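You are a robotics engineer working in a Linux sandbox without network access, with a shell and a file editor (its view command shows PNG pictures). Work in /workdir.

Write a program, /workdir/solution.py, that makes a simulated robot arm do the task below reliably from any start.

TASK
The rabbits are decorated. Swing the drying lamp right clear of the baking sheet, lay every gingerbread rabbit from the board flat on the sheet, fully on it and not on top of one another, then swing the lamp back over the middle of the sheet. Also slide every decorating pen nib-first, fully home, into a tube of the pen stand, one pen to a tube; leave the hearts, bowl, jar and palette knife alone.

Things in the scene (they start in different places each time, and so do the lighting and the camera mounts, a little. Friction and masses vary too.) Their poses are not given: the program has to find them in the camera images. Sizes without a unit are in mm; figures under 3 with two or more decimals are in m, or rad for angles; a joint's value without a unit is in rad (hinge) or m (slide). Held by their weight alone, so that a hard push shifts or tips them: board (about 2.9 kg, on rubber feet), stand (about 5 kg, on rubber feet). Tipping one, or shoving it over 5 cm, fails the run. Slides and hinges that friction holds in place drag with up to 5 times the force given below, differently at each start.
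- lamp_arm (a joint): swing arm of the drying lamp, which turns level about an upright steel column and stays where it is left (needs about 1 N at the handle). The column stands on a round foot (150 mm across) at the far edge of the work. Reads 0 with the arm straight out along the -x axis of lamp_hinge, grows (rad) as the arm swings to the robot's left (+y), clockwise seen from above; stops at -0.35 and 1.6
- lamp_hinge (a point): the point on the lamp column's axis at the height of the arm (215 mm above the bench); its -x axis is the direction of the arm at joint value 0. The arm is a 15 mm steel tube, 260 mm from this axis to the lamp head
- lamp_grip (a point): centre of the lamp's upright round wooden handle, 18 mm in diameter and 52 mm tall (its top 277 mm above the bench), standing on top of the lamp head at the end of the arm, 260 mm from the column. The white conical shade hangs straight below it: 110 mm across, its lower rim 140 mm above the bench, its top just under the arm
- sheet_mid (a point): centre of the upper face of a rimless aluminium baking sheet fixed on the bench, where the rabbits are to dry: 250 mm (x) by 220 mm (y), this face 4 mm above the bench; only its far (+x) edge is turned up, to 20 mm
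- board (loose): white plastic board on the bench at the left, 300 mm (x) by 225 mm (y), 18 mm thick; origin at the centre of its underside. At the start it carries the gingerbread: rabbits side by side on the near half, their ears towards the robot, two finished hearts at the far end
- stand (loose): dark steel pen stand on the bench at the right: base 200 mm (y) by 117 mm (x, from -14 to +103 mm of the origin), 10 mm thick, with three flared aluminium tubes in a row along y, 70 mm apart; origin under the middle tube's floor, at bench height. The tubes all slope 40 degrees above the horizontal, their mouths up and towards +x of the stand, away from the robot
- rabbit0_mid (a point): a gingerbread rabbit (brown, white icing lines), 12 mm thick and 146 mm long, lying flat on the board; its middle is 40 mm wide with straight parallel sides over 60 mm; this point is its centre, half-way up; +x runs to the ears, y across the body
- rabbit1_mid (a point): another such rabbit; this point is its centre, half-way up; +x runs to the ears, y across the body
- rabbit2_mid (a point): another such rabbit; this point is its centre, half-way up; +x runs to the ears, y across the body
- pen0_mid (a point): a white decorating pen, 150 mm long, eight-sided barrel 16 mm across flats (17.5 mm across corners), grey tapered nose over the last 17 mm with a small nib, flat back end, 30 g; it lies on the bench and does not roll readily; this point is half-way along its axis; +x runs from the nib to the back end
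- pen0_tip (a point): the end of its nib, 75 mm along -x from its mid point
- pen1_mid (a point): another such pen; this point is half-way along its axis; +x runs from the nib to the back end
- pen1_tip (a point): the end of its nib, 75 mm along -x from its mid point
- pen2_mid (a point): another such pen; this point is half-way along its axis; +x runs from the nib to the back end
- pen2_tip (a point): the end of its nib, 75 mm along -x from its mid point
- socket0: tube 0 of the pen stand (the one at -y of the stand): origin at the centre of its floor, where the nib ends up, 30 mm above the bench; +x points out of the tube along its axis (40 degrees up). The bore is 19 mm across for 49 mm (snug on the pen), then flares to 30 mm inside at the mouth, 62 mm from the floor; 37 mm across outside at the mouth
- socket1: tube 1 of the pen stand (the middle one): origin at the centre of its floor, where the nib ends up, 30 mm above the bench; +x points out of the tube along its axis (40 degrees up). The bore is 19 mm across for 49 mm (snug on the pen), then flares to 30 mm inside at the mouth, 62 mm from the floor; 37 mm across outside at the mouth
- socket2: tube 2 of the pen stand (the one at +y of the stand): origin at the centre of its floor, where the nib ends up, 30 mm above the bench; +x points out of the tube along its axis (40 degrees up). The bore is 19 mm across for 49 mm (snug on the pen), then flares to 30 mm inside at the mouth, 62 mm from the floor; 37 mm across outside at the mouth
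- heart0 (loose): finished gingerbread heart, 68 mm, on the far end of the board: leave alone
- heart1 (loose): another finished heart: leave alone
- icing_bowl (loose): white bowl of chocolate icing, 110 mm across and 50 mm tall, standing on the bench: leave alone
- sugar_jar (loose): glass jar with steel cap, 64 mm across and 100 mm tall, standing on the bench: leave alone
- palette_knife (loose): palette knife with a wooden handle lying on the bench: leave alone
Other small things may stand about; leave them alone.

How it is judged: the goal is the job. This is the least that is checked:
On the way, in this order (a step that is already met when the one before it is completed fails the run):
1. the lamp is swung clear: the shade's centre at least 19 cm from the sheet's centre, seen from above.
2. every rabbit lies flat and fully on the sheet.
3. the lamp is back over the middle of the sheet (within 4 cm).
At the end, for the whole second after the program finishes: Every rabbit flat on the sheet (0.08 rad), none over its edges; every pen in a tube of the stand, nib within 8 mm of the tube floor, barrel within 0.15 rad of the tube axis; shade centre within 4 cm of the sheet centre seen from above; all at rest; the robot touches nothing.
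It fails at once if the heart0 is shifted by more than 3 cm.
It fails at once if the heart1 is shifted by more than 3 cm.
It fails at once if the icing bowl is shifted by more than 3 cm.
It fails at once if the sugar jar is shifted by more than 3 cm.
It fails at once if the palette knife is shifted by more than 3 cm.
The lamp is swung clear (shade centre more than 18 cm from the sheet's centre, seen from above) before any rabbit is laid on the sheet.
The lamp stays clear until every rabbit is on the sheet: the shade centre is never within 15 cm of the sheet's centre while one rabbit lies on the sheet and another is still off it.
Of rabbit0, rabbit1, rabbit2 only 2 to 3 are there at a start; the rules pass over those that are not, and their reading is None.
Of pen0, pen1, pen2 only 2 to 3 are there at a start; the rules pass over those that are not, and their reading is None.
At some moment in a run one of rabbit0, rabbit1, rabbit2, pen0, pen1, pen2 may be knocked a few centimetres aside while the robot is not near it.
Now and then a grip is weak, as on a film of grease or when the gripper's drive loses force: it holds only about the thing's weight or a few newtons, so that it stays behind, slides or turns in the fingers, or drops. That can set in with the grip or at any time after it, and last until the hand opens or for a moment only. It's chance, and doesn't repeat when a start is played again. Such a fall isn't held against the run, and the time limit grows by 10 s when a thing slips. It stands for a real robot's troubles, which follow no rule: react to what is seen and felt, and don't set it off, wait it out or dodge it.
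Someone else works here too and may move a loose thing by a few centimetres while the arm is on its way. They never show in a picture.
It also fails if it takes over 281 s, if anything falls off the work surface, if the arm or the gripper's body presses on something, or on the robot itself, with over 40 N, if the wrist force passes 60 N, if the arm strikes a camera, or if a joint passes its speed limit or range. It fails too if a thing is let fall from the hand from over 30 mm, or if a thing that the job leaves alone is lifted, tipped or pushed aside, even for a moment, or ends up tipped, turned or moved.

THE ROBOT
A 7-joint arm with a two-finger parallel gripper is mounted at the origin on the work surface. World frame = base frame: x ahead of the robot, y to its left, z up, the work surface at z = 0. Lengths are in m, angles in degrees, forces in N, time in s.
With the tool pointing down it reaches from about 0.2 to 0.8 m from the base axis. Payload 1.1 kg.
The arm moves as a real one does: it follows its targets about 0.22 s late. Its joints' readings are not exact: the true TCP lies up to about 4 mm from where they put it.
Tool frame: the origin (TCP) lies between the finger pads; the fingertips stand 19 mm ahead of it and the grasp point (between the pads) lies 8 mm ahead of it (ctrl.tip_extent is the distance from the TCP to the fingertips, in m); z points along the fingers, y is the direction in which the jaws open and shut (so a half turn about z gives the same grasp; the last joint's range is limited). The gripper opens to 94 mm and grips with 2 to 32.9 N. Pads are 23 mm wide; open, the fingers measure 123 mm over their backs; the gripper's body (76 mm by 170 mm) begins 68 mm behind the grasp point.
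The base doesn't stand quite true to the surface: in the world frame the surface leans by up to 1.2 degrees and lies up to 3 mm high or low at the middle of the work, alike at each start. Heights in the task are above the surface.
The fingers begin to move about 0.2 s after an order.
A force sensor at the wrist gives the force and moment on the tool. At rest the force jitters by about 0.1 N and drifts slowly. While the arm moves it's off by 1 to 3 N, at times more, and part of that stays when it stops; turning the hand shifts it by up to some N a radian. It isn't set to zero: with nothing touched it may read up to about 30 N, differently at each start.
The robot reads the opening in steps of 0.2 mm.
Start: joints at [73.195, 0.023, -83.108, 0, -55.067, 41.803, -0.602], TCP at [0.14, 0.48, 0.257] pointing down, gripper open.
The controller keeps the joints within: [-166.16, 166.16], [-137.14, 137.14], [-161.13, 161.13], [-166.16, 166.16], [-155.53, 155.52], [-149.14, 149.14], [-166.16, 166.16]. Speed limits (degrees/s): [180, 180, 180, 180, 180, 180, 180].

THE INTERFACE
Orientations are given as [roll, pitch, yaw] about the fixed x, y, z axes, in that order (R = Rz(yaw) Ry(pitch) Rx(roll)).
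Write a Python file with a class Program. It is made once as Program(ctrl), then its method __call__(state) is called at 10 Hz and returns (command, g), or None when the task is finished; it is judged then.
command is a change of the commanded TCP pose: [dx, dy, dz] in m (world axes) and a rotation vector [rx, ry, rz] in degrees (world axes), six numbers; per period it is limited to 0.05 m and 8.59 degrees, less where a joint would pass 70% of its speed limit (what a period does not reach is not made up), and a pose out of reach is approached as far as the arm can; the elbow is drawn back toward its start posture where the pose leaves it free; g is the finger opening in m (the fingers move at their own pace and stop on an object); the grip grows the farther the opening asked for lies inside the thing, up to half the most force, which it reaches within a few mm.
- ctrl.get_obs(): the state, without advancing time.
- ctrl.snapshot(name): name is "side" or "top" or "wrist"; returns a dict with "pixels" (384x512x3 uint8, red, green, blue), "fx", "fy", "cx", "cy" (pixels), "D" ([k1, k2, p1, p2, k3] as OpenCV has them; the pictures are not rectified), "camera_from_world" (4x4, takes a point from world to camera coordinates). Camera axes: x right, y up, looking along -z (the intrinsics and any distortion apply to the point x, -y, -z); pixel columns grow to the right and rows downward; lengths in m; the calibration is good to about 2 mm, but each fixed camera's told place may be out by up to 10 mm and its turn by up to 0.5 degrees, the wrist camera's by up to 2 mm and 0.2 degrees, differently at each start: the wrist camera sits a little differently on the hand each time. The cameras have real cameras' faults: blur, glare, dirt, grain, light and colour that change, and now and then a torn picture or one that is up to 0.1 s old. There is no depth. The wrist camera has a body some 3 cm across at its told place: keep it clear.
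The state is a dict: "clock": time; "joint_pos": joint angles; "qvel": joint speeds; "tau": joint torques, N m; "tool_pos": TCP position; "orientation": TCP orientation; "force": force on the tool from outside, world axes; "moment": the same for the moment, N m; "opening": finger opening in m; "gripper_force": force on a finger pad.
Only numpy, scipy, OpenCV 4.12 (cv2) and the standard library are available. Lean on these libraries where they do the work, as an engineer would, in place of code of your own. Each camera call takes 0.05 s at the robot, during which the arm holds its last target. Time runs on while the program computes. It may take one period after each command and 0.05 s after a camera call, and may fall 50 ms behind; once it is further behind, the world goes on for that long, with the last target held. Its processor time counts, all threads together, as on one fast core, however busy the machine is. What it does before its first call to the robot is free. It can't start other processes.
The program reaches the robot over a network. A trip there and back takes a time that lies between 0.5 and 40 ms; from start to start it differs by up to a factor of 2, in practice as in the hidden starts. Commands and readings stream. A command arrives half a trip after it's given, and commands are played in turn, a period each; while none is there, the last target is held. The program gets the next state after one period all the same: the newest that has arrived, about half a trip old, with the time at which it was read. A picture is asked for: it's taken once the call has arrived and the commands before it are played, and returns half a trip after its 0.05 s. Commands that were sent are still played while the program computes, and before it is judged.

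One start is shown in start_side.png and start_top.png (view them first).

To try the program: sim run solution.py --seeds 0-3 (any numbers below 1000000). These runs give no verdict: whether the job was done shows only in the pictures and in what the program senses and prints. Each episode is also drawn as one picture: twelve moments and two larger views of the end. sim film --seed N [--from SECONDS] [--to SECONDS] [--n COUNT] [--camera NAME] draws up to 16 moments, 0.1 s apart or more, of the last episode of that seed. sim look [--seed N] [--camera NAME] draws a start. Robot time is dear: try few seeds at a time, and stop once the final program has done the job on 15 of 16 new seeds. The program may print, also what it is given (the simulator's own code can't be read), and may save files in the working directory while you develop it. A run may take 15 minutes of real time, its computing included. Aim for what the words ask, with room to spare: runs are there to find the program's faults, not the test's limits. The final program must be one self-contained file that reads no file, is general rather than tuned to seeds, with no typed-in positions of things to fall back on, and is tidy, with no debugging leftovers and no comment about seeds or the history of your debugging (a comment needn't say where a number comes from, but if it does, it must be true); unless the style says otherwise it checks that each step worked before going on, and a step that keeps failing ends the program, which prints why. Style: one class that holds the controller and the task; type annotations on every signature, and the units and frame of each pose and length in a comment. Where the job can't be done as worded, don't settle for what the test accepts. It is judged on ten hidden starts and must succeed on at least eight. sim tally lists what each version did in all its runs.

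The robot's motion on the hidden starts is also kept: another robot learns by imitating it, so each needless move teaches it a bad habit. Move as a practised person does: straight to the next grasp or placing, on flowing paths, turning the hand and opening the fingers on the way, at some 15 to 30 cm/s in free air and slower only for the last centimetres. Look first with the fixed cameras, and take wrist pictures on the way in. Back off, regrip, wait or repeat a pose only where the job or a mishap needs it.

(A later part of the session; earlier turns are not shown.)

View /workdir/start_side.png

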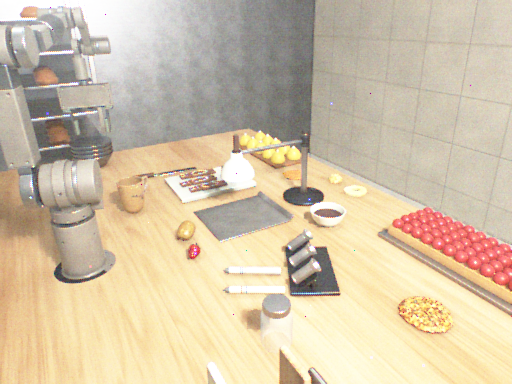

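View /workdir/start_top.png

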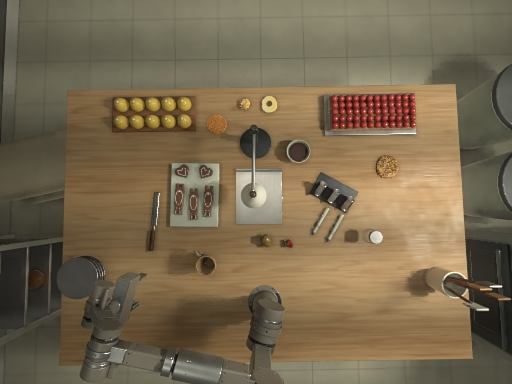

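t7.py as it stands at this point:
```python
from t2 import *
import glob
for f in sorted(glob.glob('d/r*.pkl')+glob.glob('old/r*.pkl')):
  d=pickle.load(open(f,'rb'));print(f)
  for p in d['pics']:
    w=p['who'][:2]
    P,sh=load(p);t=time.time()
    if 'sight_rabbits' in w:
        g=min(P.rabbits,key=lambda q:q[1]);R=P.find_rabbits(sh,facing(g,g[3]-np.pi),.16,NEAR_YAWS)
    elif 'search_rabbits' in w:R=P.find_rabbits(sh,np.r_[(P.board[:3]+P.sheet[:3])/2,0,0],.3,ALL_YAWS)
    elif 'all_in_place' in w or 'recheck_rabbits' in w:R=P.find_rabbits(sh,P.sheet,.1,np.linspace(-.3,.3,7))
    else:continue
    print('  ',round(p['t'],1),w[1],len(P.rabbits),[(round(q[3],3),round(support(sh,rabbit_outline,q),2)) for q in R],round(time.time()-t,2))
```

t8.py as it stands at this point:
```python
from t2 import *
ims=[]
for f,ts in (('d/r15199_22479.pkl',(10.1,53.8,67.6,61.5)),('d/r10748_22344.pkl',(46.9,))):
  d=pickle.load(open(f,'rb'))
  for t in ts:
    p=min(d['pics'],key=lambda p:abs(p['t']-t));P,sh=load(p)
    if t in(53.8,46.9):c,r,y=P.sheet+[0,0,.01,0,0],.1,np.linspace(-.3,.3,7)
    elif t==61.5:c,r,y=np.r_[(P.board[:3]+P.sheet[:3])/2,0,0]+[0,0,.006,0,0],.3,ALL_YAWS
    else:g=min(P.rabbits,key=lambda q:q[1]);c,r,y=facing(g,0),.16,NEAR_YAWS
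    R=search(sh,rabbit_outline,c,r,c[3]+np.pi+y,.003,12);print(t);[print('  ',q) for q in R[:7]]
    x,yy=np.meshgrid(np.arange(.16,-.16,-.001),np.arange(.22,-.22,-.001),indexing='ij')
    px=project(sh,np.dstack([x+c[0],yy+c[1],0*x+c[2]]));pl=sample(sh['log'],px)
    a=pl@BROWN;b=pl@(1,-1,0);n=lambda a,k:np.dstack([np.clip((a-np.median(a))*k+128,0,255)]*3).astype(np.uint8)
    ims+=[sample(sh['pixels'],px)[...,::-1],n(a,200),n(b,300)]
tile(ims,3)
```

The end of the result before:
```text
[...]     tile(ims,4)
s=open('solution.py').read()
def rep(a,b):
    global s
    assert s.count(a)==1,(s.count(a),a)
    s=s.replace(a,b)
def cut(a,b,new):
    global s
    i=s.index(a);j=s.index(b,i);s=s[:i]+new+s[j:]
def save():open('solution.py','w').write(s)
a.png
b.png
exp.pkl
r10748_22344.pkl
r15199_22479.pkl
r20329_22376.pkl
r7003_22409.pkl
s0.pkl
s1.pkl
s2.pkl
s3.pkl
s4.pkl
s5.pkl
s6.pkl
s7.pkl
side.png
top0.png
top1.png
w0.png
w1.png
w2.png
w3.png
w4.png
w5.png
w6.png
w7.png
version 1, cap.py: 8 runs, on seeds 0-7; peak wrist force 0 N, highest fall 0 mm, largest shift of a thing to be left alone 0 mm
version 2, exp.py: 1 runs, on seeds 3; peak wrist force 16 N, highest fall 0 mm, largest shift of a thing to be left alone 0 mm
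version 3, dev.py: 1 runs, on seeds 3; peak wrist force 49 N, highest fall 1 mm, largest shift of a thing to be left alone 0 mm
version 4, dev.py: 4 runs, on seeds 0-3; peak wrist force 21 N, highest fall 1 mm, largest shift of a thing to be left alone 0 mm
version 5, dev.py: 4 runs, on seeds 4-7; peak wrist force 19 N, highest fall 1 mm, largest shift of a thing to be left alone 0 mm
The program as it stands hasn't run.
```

```bash
cd /workdir && sed -n 798,840p solution.py; echo ...........; sed -n 1096,1384p solution.py
```

```bash
cd /workdir && python3 t7.py; python3 t8.py
```

```text
        """Plan view of the redness of the sheet and what is on it, from the side camera."""
        x, y = np.meshgrid(np.arange(-0.12, 0.12, 0.004), np.arange(-0.10, 0.10, 0.004))
        shot = self.picture("side")
        pixels = project(shot, to_bench(self.sheet, np.dstack([x, y, np.full_like(x, 0.01)])))
        plan = cv2.GaussianBlur(sample(shot["log"], pixels) @ (1.0, -0.5, -0.5), (0, 0), 2)
        return (plan - plan.mean()) / plan.std()

    def undisturbed(self, before: Array) -> bool:
        """Whether the sheet still looks from the side as it did in an earlier plan view."""
        return any((self.sheet_from_side() * before).mean() > 0.85 for _ in range(2))

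    # ------------------------------------------------------------------------------- the lamp

    def handle(self, yaw: float) -> Array:
        """Hand pose on the lamp's handle with the lamp at `yaw`; the jaws lie along the swing."""
        return shifted(np.r_[self.lamp[:3], yaw, 0.0], -LAMP_ARM, 0.0, HANDLE_GRIP)

    def middle_yaw(self) -> float:
        """The lamp's yaw at which its arm points at the middle of the sheet."""
        return bearing(self.lamp - self.sheet)

    def clear_yaw(self) -> float:
        """The lamp's yaw that clears the sheet and leaves the wrist camera room over the board."""
        reach = max(pose[0] for pose in self.rabbits) + CAMERA_FRONT + SHADE_RADIUS + 0.05
        swing = np.arccos(np.clip((self.lamp[0] - reach) / LAMP_ARM, 0.0, 1.0))
        return self.middle_yaw() - np.clip(swing, 1.25, 1.47)

    def sight_lamp(self) -> Steps:
        """Comes in over the lamp, fixes it and the sheet, and corrects the top camera's poses."""
        view = shifted(self.handle(self.lamp[3]), -0.065, 0.0, 0.115) + [0, 0, 0, 0, 0.17]
        for _ in range(TRIES):
            shot = yield from self.look(view, HANDLE_OPENING, 0.003)
            sheet = locate(shot, sheet_outline, self.sheet, 0.04, UPRIGHT)
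            error = np.r_[sheet[:3] - self.sheet[:3], 0.0, 0.0]
            lamp = self.find_lamp(shot, self.lamp + error, self.lamp[3] + np.arange(-0.06, 0.06, 0.006))
            lamp = refine(shot, lamp_outline, lamp, (0.01, 0.01, 0.001, 0.05, 0.0), (8, 5, 3, 2))
            if min(support(shot, sheet_outline, sheet), support(shot, lamp_outline, lamp)) > 0.45:
                self.sheet, self.lamp = sheet, lamp
                self.board, self.stand, self.jar = self.board + error, self.stand + error, self.jar + error
                self.rabbits = [pose + error for pose in self.rabbits]
                self.pens = [pose + error for pose in self.pens]
                return
        raise RuntimeError("the wrist camera does not show the sheet and the lamp")
...........

    def lay_rabbit(self, careful: bool) -> Steps:
        """Moves one rabbit to a free slot on the sheet; gives whether it lies there."""
        self.rabbits.sort(key=lambda pose: pose[1])
        besides = [self.beside_rabbit(rabbit) for rabbit in self.rabbits]
        plans = [self.plan_grasp(self.grasps(facing(rabbit, 0.0), (0.0, -0.008, 0.008, -0.015), (0.0, 0.3)),
                                 RABBIT_WIDTH, beside) for rabbit, beside in zip(self.rabbits, besides)]
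        choice = self.easiest(plans)
        hand, opening, spare = plans[choice]
        if spare < LEAST_ROOM:
            yield from self.drag_aside(self.rabbits, besides, RABBIT_WIDTH, RABBIT_THICK)
            return False
        if not (yield from self.pick(hand, opening, RABBIT_WIDTH, careful)):
            return False
        rabbit, hand = self.rabbits.pop(choice), self.target
        slot = self.free_slot()
        offset = to_local(facing(rabbit, 0.0), hand[:3])
        place = shifted(slot, offset[0], 0.0, offset[2]) + [0, 0, 0, 0, hand[4]]
        height = self.board[2] + BOARD_TOP + 0.046
        for _ in range(TRIES):
            short = yield from self.carry(place, height)
            if short is not None:
                break
            self.note("the grip on the rabbit slipped")
            if not (yield from self.regrip(hand, opening, RABBIT_WIDTH)):
                break
        if short is None or short > 0.009:
            stayed = yield from self.put_back(hand, opening, height)
            self.rabbits = self.rabbits + [rabbit] if stayed and short is None else []
            return False
        yield from self.release(RABBIT_WIDTH + 0.012, [(raised(self.target, 0.04), BRISK, 0.02)])
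        for _ in range(2):
            seen = self.find_rabbits(self.picture("wrist"), slot, 0.03, np.linspace(-0.1, 0.1, 5))
            if seen and self.in_slot(seen[0]):
                self.laid.append(seen[0])
                return True
        self.note("the rabbit is not seen where it was laid")
        self.rabbits = []
        return False

    # ------------------------------------------------------------------------------- the pens

    def in_tube(self, tube: float, depth: float) -> Array:
        """Pose of a pen on the axis of the tube at y = `tube`, its nib `depth` (m) from the floor."""
        floor = shifted(self.stand, 0.0, tube, TUBE_FLOOR) + [0, 0, 0, 0, TUBE_SLOPE]
        return shifted(floor, PEN_HALF + depth)

    @staticmethod
    def hand_for(pen: Array, held: Array) -> Array:
        """The hand pose that gives a pen its pose, if `held` is the pen's pose in the hand frame."""
        return shifted(pen - [0, 0, 0, 0, held[4]], *-held[:3])

    def lane(self, pose: Array) -> float:
        """A pose's y (m) in the stand's frame."""
        return float(to_local(self.stand, pose[:3])[1])

    def before_stand(self, pose: Array) -> bool:
        """Whether a pose lies on the robot's side of the stand, turned roughly like it."""
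        return to_local(self.stand, pose[:3])[0] < -0.06 and abs(wrap(pose[3] - self.stand[3])) < 0.9

    def stow_pens(self) -> Steps:
        """Stows pens until all are in tubes."""
        failures = 0
        while len(self.filled) < max(self.pen_count, 1):
            if failures > 2 * TRIES:
                raise RuntimeError("a pen cannot be found or stowed")
            if self.pens:
                yield from self.sight_pens()
            if not self.pens:
                yield from self.search_pens()
            elif (yield from self.stow_pen(careful=failures > 1)):
                failures = 0
                continue
            failures += 1

    def fix_stand(self, shot: Shot) -> bool:
        """Updates the stand's pose from a wrist picture; gives whether it shows well enough."""
        stand = locate(shot, stand_outline, self.stand, 0.06, LEVEL)
        stand = refine(shot, stand_and_tubes_outline, stand, LEVEL, (5, 3))
        stand = refine(shot, stand_and_tubes_outline, stand, (0.01, 0.01, 0.0005, 0.05, 0.0), (2, 2))
        in_view = visible(shot, project(shot, footprint(stand, stand_and_tubes_outline))).mean()
        if in_view < 0.85 or support(shot, stand_and_tubes_outline, stand) < 0.65:
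            return False
        self.stand, self.stand_fixed = stand, True
        return True

    def stand_view(self, y: float) -> Array:
        """Hand pose at y (m, stand's frame) from which the wrist camera sees the whole stand."""
        return shifted(self.stand, -0.1, y, 0.22) + [0, 0, 0, 0, 0.22]

    def sight_pens(self) -> Steps:
        """Comes in over the pen farthest left and fixes the stand and the pens."""
        guess = max(self.pens, key=self.lane)
        view = raised(facing(guess, bearing(guess)), 0.21) + [0, 0, 0, 0, 0.22]
        shot = yield from self.look(view, PEN_WIDTH + 0.016, 0.003)
        self.fix_stand(shot)
        centre = np.r_[np.mean(self.pens, axis=0)[:2], guess[2:]]
        found = self.find_pens(shot, centre, 0.15, NEAR_YAWS)
        if not self.pen_count and len(found) >= len(self.pens):
            self.pen_count = len(found)
        self.pens = found[:self.pen_count - len(self.filled)]

    def search_pens(self) -> Steps:
        """Looks from high up for every pen, before and beyond the stand as far as needed."""
        views = [shifted(self.stand, x, 0.0, 0.38) + [0, 0, 0, 0, 0.15] for x in (-0.2, -0.03)]
        for view in sorted(views, key=lambda pose: apart(pose, self.target)):
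            shot = yield from self.look(view, lag=0.003)
            if self.fix_stand(shot):
                self.filled += [tube for tube in TUBE_ROW
                                if tube not in self.filled and self.occupied(shot, tube)]
            found = self.find_pens(shot, shifted(view, 0.08), 0.25, ALL_YAWS[:32])
            self.pens = found + [pose for pose in self.pens
                                 if all(apart(pose, other) > 0.02 for other in found)]
            if len(self.filled) + len(self.pens) >= (self.pen_count or 3):
                break
        self.pen_count = self.pen_count or min(len(self.pens), 3)

    def occupied(self, shot: Shot, tube: float) -> bool:
        """Whether a picture from above shows a pen in the tube at y = `tube` (m)."""
        pen = refine(shot, stowed_outline, self.in_tube(tube, 0.0), IN_TUBE, (4, 2))
        return support(shot, stowed_outline, pen) > 0.65

    def seated(self, tube: float) -> bool:
        """Whether the wrist camera, close by, shows a pen home in the tube at y = `tube` (m)."""
        shot, home = self.picture("wrist"), self.in_tube(tube, 0.0)
        pen, merit = slide_pen(shot, refine(shot, pen_tail_outline, home, IN_TUBE, (8, 4, 2)))
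        return merit > 0.3 and abs(to_local(home, pen[:3])[0]) < 0.010

    def held_pen(self, held: Array) -> Optional[Array]:
        """The held pen's pose in the hand frame by the wrist camera, given the one at the grasp.

        Width and taper each tell the pen's pitch; it counts as turned only if both say so.
        """
        for _ in range(2):
            if not self.holding():
                break
            shot = viewed(self.picture("wrist"), self.mount)
            fits = [refine(shot, pen_tail_outline, held, (0.0, 0.003, depth, 0.01, 0.3), (6, 3, 2))
                    for depth in (0.0005, 0.03)]
            pen = min(fits, key=lambda fit: abs(fit[4] - held[4]))
            turned = abs(pen[4] - held[4]) > 0.1
            seen, merit = slide_pen(shot, pen if turned else np.r_[held[0], pen[1], held[2:]])
            if merit > 0.2 and support(shot, pen_tail_outline, fits[1]) > 0.4:
                return seen
        return None

    def beside_pen(self, pen: Array) -> Array:
        """Points (m, bench frame) on what may be in a finger's way next to a pen."""
        return np.vstack([footprint(other, pen_outline) for other in self.pens if other is not pen]
                         + [footprint(self.stand, stand_and_tubes_outline)])

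    def stow_pen(self, careful: bool) -> Steps:
        """Moves one pen into a free tube; gives whether it is home."""
        self.pens.sort(key=self.lane, reverse=True)
        plans = [self.plan_grasp(self.grasps(pen, (PEN_GRIP, 0.007, 0.02), (0.0,)), PEN_WIDTH,
                                 self.beside_pen(pen)) for pen in self.pens]
        choice = self.easiest(plans)
        hand, opening, spare = plans[choice]
        if spare < LEAST_ROOM:
            yield from self.free_pen()
            return False
        free = [tube for tube in TUBE_ROW if tube not in self.filled]
        misses = np.subtract.outer([self.lane(pen) for pen in self.pens], free)
        tube = free[linear_sum_assignment(misses ** 2)[1][choice]]
        if not (yield from self.pick(hand, opening, PEN_WIDTH, careful)):
            return False
        hand = self.target
        held = np.r_[to_local(self.hand(), self.pens[choice][:3]) * (1, 0, 1), 0.0, 0.0]
        lift = [(raised(hand, 0.05), BRISK, 0.04)]
        if not self.before_stand(hand):
            lift = [(raised(hand, OVER_STAND), FAST, 0.03), (self.stand_view(tube), FAST, 0.08)]
        self.exit = lift
        for _ in range(3):
            if not self.stand_fixed:
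                self.fix_stand((yield from self.look(self.stand_view(tube), lag=0.003)))
            seen = self.held_pen(held) if (yield from self.carry_pen(held, tube)) else None
            if seen is None or not self.fit_to_insert(seen):
                self.note("the grip on the pen slipped")
                if not (yield from self.regrip(hand, opening, PEN_WIDTH)):
                    break
                self.exit = lift
                continue
            if (yield from self.insert(seen, tube)):
                return (yield from self.leave_pen(choice, tube))
            self.note("the pen did not go in")
            self.stand_fixed = False
            outside = self.hand_for(self.in_tube(tube, TUBE_LENGTH + 0.03), seen)
            self.exit = [(outside, BRISK / 2, 0.015), (raised(outside, 0.06), FAST, 0.03)]
            if not self.holding():
                break
        if not (yield from self.put_back(hand, opening, OVER_STAND + 0.03)):
            self.pens = []
        return False

    def leave_pen(self, choice: int, tube: float) -> Steps:
        """Lets go of pen number `choice` in the tube at y = `tube` (m); gives if it is seen home."""
        yield from self.release(PEN_WIDTH + 0.016, [(shifted(self.target, z=0.04), BRISK, 0.025)])
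        yield from self.wait(1)
        if any(self.seated(tube) for _ in range(3)):
            self.filled.append(tube)
            del self.pens[choice]
            return True
        self.note("the pen is not seen fully home")
        self.pens = []
        return False

    def free_pen(self) -> Steps:
        """Takes a pen that has no good grasp by any grasp, and lays it down before the stand."""
        offsets, pitches = (0.0, 0.02, -0.02, 0.04, -0.04, 0.058), (0.0, -0.3, 0.3, -0.5, 0.5)
        besides = [self.beside_pen(pen) for pen in self.pens]
        plans = [self.plan_grasp(self.grasps(facing(pen, bearing(pen)), offsets, pitches), PEN_WIDTH, beside)
                 for pen, beside in zip(self.pens, besides)]
        choice = self.easiest(plans)
        hand, opening, spare = plans[choice]
        if spare < LEAST_ROOM:
            yield from self.drag_aside(self.pens, besides, PEN_WIDTH, PEN_WIDTH)
            return
        self.note("moving a pen to where it can be grasped well")
        if not (yield from self.pick(hand, opening, PEN_WIDTH, careful=True)):
            return
        pen, hand = self.pens[choice], self.target
        level = facing(pen, hand[3])
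        turn = 0.0 if abs(wrap(pen[3] - hand[3])) < 1.0 else np.pi / 2
        spots = [shifted(self.stand, -0.125, y, PEN_WIDTH / 2) + [0, 0, 0, turn, 0]
                 for y in (0.0, 0.035, -0.035, 0.07, -0.07)]
        others = np.vstack([besides[choice], footprint(self.jar, jar_outline)])
        spot = max(spots, key=lambda pose: min(0.04, cdist(footprint(pose, pen_outline)[:, :2],
                                                           others[:, :2]).min()))
        offset = to_local(level, hand[:3])
        place = shifted(spot, offset[0], 0.0, offset[2]) + [0, 0, 0, 0, hand[4]]
        height = OVER_STAND + 0.03
        if (yield from self.carry(place, height)) is None:
            yield from self.put_back(hand, opening, height)
            self.pens = []
            return
        yield from self.release(opening, [(raised(self.target, 0.04), BRISK, 0.02)])
        self.pens[choice] = spot

    @staticmethod
    def fit_to_insert(held: Array) -> bool:
        """Whether a pen with this pose in the hand frame can be pushed all the way home."""
        nib = to_bench(held, [-PEN_HALF, 0.0, 0.0])
        return abs(held[4]) < 0.45 and np.linalg.norm(nib) > TUBE_LENGTH + PAD_HALF + 0.003

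    def carry_pen(self, held: Array, tube: float) -> Steps:
        """Takes the held pen over the stand to the mouth of a tube; gives if all went well."""
        start, zero = self.target, None

        def mishap() -> bool:
            nonlocal zero
            if zero is None and self.hand()[2] > start[2] + 0.015:
                zero, seen = self.force(), self.held_pen(held)
                if seen is None or abs(seen[4]) > 0.2:
                    return True
            bumped = zero is not None and np.linalg.norm(self.force() - zero) > BUMP / 2
            return bumped or not self.holding() or self.loosening(start)

        over = self.hand_for(raised(self.in_tube(tube, 0.03), 0.066), held)
        mouth = self.hand_for(self.in_tube(tube, MOUTH_DEPTH), held)
        return (yield from self.move([(over, FAST, 0.04), (mouth, BRISK, 0.0)], stop=mishap))

    def insert(self, held: Array, tube: float) -> Steps:
        """Slides the held pen down a tube, yielding to side forces; gives if it reached the floor."""
        depth = MOUTH_DEPTH
        yield from self.move([(self.hand_for(self.in_tube(tube, depth), held), BRISK, 0.0)])
        axis = axes(self.in_tube(tube, 0.0))[:, 0]
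        home = self.hand_for(self.in_tube(tube, 0.0), held)
        free, offset, stalled = [self.force()], np.zeros(3), 0
        while depth > -0.009 and stalled < 8 and self.holding():
            reached = (self.hand()[:3] - home[:3]) @ axis
            push = self.force() - np.median(free[-4:], axis=0)
            if reached > TUBE_LENGTH + 0.005:
                free.append(self.force())
            sideways = push - (push @ axis) * axis
            offset += 4e-5 * unit(sideways) * np.clip(np.linalg.norm(sideways) - 1.0, 0.0, 20.0)
            if push @ axis > SEATED and reached < 0.009:
                yield self.command(home + np.r_[offset + reached * axis, 0.0, 0.0])
                return True
            if push @ axis > SEATED or np.linalg.norm(push) > BUMP:
                depth, stalled = max(depth, reached - 0.001), stalled + 1
            else:
                depth -= PERIOD * np.clip(4.0 * (depth - 0.004), 0.012, 0.06)
            yield self.command(home + np.r_[offset + depth * axis, 0.0, 0.0])
        # No floor was felt, but a weak grip may have let the pen slide back as it came home.
        seen = self.held_pen(held)
        if seen is None or seen[0] < held[0] + 0.003:
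            return False
        nib = to_bench(self.hand(), to_bench(seen, [-PEN_HALF, 0.0, 0.0]))
        return np.linalg.norm(to_local(self.in_tube(tube, 0.0), nib) + (PEN_HALF, 0, 0)) < 0.03
```

```text
d/r10748_22344.pkl
   9.6 sight_rabbits 2 [(np.float64(2.921), 0.99), (np.float64(3.116), 0.94)] 0.13
   16.0 sight_rabbits 1 [(np.float64(3.136), 0.98)] 0.14
   46.9 run 0 [(np.float64(3.084), 0.89), (np.float64(3.081), 0.6)] 0.06
   46.9 run 0 [(np.float64(3.091), 0.92), (np.float64(3.178), 0.61)] 0.06
d/r15199_22479.pkl
   10.1 sight_rabbits 3 [(np.float64(3.006), 1.0), (np.float64(2.938), 0.96)] 0.13
   16.9 sight_rabbits 2 [(np.float64(2.944), 0.99), (np.float64(3.272), 0.92)] 0.15
   23.6 sight_rabbits 1 [(np.float64(3.295), 0.98)] 0.15
   27.3 sight_rabbits 1 [(np.float64(3.298), 0.98)] 0.13
   53.8 run 0 [(np.float64(3.125), 0.91), (np.float64(3.101), 0.83)] 0.07
   53.8 run 0 [(np.float64(3.145), 0.89), (np.float64(3.105), 0.87)] 0.09
   57.4 search_rabbits 0 [(np.float64(3.149), 0.94), (np.float64(3.09), 0.83), (np.float64(3.159), 0.61)] 0.46
   59.5 sight_rabbits 1 [(np.float64(3.139), 0.96), (np.float64(3.145), 0.94), (np.float64(3.158), 0.77)] 0.15
   61.5 search_rabbits 0 [(np.float64(3.149), 0.93), (np.float64(3.095), 0.82), (np.float64(3.159), 0.63)] 0.49
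   63.6 sight_rabbits 1 [(np.float64(3.137), 0.95), (np.float64(3.145), 0.94), (np.float64(3.16), 0.85)] 0.14
   65.5 search_rabbits 0 [(np.float64(3.149), 0.94), (np.float64(3.102), 0.82), (np.float64(3.157), 0.63)] 0.43
   67.6 sight_rabbits 1 [(np.float64(3.145), 0.96), (np.float64(3.138), 0.95)] 0.16
   69.6 search_rabbits 0 [(np.float64(3.149), 0.94), (np.float64(3.096), 0.81), (np.float64(3.158), 0.64)] 0.43
   71.7 sight_rabbits 1 [(np.float64(3.137), 0.96), (np.float64(3.147), 0.92)] 0.13
   73.7 search_rabbits 0 [(np.float64(3.147), 0.92), (np.float64(3.092), 0.81), (np.float64(3.139), 0.6)] 0.43
   75.1 search_rabbits 0 [(np.float64(3.146), 0.93), (np.float64(3.115), 0.79), (np.float64(3.156), 0.61)] 0.44
   77.2 sight_rabbits 1 [(np.float64(3.138), 0.96), (np.float64(3.146), 0.93), (np.float64(3.161), 0.81)] 0.13
   79.1 search_rabbits 0 [(np.float64(3.147), 0.95), (np.float64(3.09), 0.84), (np.float64(3.137), 0.59)] 0.43
   81.2 sight_rabbits 1 [(np.float64(3.138), 0.97), (np.float64(3.146), 0.93), (np.float64(3.162), 0.8)] 0.12
   87.1 sight_rabbits 1 [(np.float64(3.138), 0.96), (np.float64(3.146), 0.95), (np.float64(3.15), 0.92)] 0.13
d/r20329_22376.pkl
   10.3 sight_rabbits 2 [(np.float64(3.129), 0.98), (np.float64(3.2), 0.97)] 0.17
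   17.2 sight_rabbits 1 [(np.float64(3.201), 0.99)] 0.14
   52.7 run 0 [(np.float64(3.118), 0.92), (np.float64(3.089), 0.9)] 0.08
d/r7003_22409.pkl
   11.0 sight_rabbits 3 [(np.float64(3.086), 1.0), (np.float64(3.189), 0.99), (np.float64(3.162), 0.9)] 0.15
   17.6 sight_rabbits 2 [(np.float64(3.143), 1.0), (np.float64(3.087), 0.99)] 0.14
   24.3 sight_rabbits 1 [(np.float64(3.146), 0.98)] 0.13
   64.1 run 0 [(np.float64(3.067), 0.88), (np.float64(3.051), 0.88), (np.float64(3.072), 0.87)] 0.12
old/r2084_21801.pkl
   10.9 sight_rabbits 3 [(np.float64(2.984), 1.0), (np.float64(3.207), 1.0), (np.float64(3.268), 0.89)] 0.14
   17.6 sight_rabbits 2 [(np.float64(2.987), 0.98), (np.float64(3.275), 0.96)] 0.13
   24.4 sight_rabbits 1 [(np.float64(3.284), 0.97)] 0.12
   56.7 run 0 [(np.float64(3.192), 0.89), (np.float64(3.203), 0.88), (np.float64(3.202), 0.88)] 0.08
old/r3297_21363.pkl
   11.0 sight_rabbits 3 [(np.float64(3.045), 1.0), (np.float64(3.263), 0.96), (np.float64(2.939), 0.94)] 0.13
   17.8 sight_rabbits 2 [(np.float64(3.27), 0.98), (np.float64(2.944), 0.98)] 0.13
   24.5 sight_rabbits 1 [(np.float64(2.946), 0.99)] 0.12
old/r3297_21807.pkl
   11.0 sight_rabbits 3 [(np.float64(3.046), 0.99), (np.float64(3.263), 0.98), (np.float64(2.939), 0.95)] 0.13
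   17.7 sight_rabbits 2 [(np.float64(3.27), 0.97), (np.float64(2.944), 0.97)] 0.14
   24.5 sight_rabbits 1 [(np.float64(2.946), 0.99)] 0.12
   56.3 run 0 [(np.float64(3.132), 0.9), (np.float64(3.126), 0.89), (np.float64(3.14), 0.85)] 0.1
old/r42756_21786.pkl
   10.6 sight_rabbits 3 [(np.float64(3.06), 0.97), (np.float64(3.284), 0.95), (np.float64(3.074), 0.86)] 0.14
   17.1 sight_rabbits 2 [(np.float64(3.297), 0.96), (np.float64(3.067), 0.95)] 0.13
   23.9 sight_rabbits 1 [(np.float64(3.073), 0.93)] 0.1
   59.8 run 0 [(np.float64(3.027), 0.97), (np.float64(3.013), 0.94), (np.float64(3.031), 0.88)] 0.13
old/r8704_21809.pkl
   10.5 sight_rabbits 3 [(np.float64(3.207), 0.96), (np.float64(3.3), 0.95), (np.float64(2.997), 0.92)] 0.14
   17.0 sight_rabbits 2 [(np.float64(3.0), 1.0), (np.float64(3.213), 0.94)] 0.15
   23.6 sight_rabbits 1 [(np.float64(3.0), 0.98)] 0.15
   67.3 run 0 [(np.float64(3.069), 0.84), (np.float64(3.1), 0.7), (np.float64(3.07), 0.59)] 0.09
   70.8 search_rabbits 0 [(np.float64(3.099), 0.95), (np.float64(3.09), 0.9), (np.float64(3.093), 0.87)] 0.48
   72.7 sight_rabbits 1 [(np.float64(3.088), 0.97), (np.float64(3.091), 0.96), (np.float64(3.042), 0.7)] 0.15
10.1
   [0.461  0.2493 0.0247 3.0167 0.    ]
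   [0.473  0.3213 0.0247 2.9167 0.    ]
   [0.455  0.3873 0.0247 3.3167 0.    ]
   [0.491  0.2493 0.0247 3.0167 0.    ]
   [0.503  0.3123 0.0247 2.9167 0.    ]
   [0.521  0.3123 0.0247 3.1167 0.    ]
   [0.494  0.1893 0.0247 3.1167 0.    ]
53.8
   [0.5117 0.0977 0.0107 3.1385 0.    ]
   [ 0.5147 -0.0343  0.0107  3.1385  0.    ]
   [ 0.4727 -0.0103  0.0107  2.8385  0.    ]
   [0.5477 0.0947 0.0107 3.1385 0.    ]
   [ 0.4247 -0.0013  0.0107  3.0385  0.    ]
   [ 0.4937 -0.0193  0.0107  2.8385  0.    ]
   [ 0.4457 -0.0043  0.0107  2.8385  0.    ]
67.6
   [0.5097 0.0959 0.0107 3.1624 0.    ]
   [ 0.5127 -0.0361  0.0107  3.1624  0.    ]
   [0.4677 0.0119 0.0107 3.0624 0.    ]
   [0.4707 0.0959 0.0107 3.2624 0.    ]
   [0.5457 0.0929 0.0107 3.1624 0.    ]
   [0.5637 0.0959 0.0107 3.2624 0.    ]
   [0.5097 0.1529 0.0107 3.1624 0.    ]
61.5
   [0.5103 0.0962 0.0062 3.1    0.    ]
   [ 0.5133 -0.0358  0.0062  3.1     0.    ]
   [0.4653 0.0092 0.0062 3.2    0.    ]
   [0.5913 0.3002 0.0062 1.7    0.    ]
   [0.5913 0.3182 0.0062 4.7    0.    ]
   [0.4233 0.0032 0.0062 3.3    0.    ]
   [0.5673 0.0962 0.0062 6.2    0.    ]
46.9
   [0.513  0.0401 0.0113 3.0413 0.    ]
   [0.504  0.0731 0.0113 3.3413 0.    ]
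   [0.468  0.0401 0.0113 3.2413 0.    ]
   [0.465  0.0731 0.0113 3.1413 0.    ]
   [0.504  0.0881 0.0113 3.1413 0.    ]
   [0.561  0.0401 0.0113 3.0413 0.    ]
   [0.438  0.0701 0.0113 3.1413 0.    ]
```

View /workdir/d/a.png

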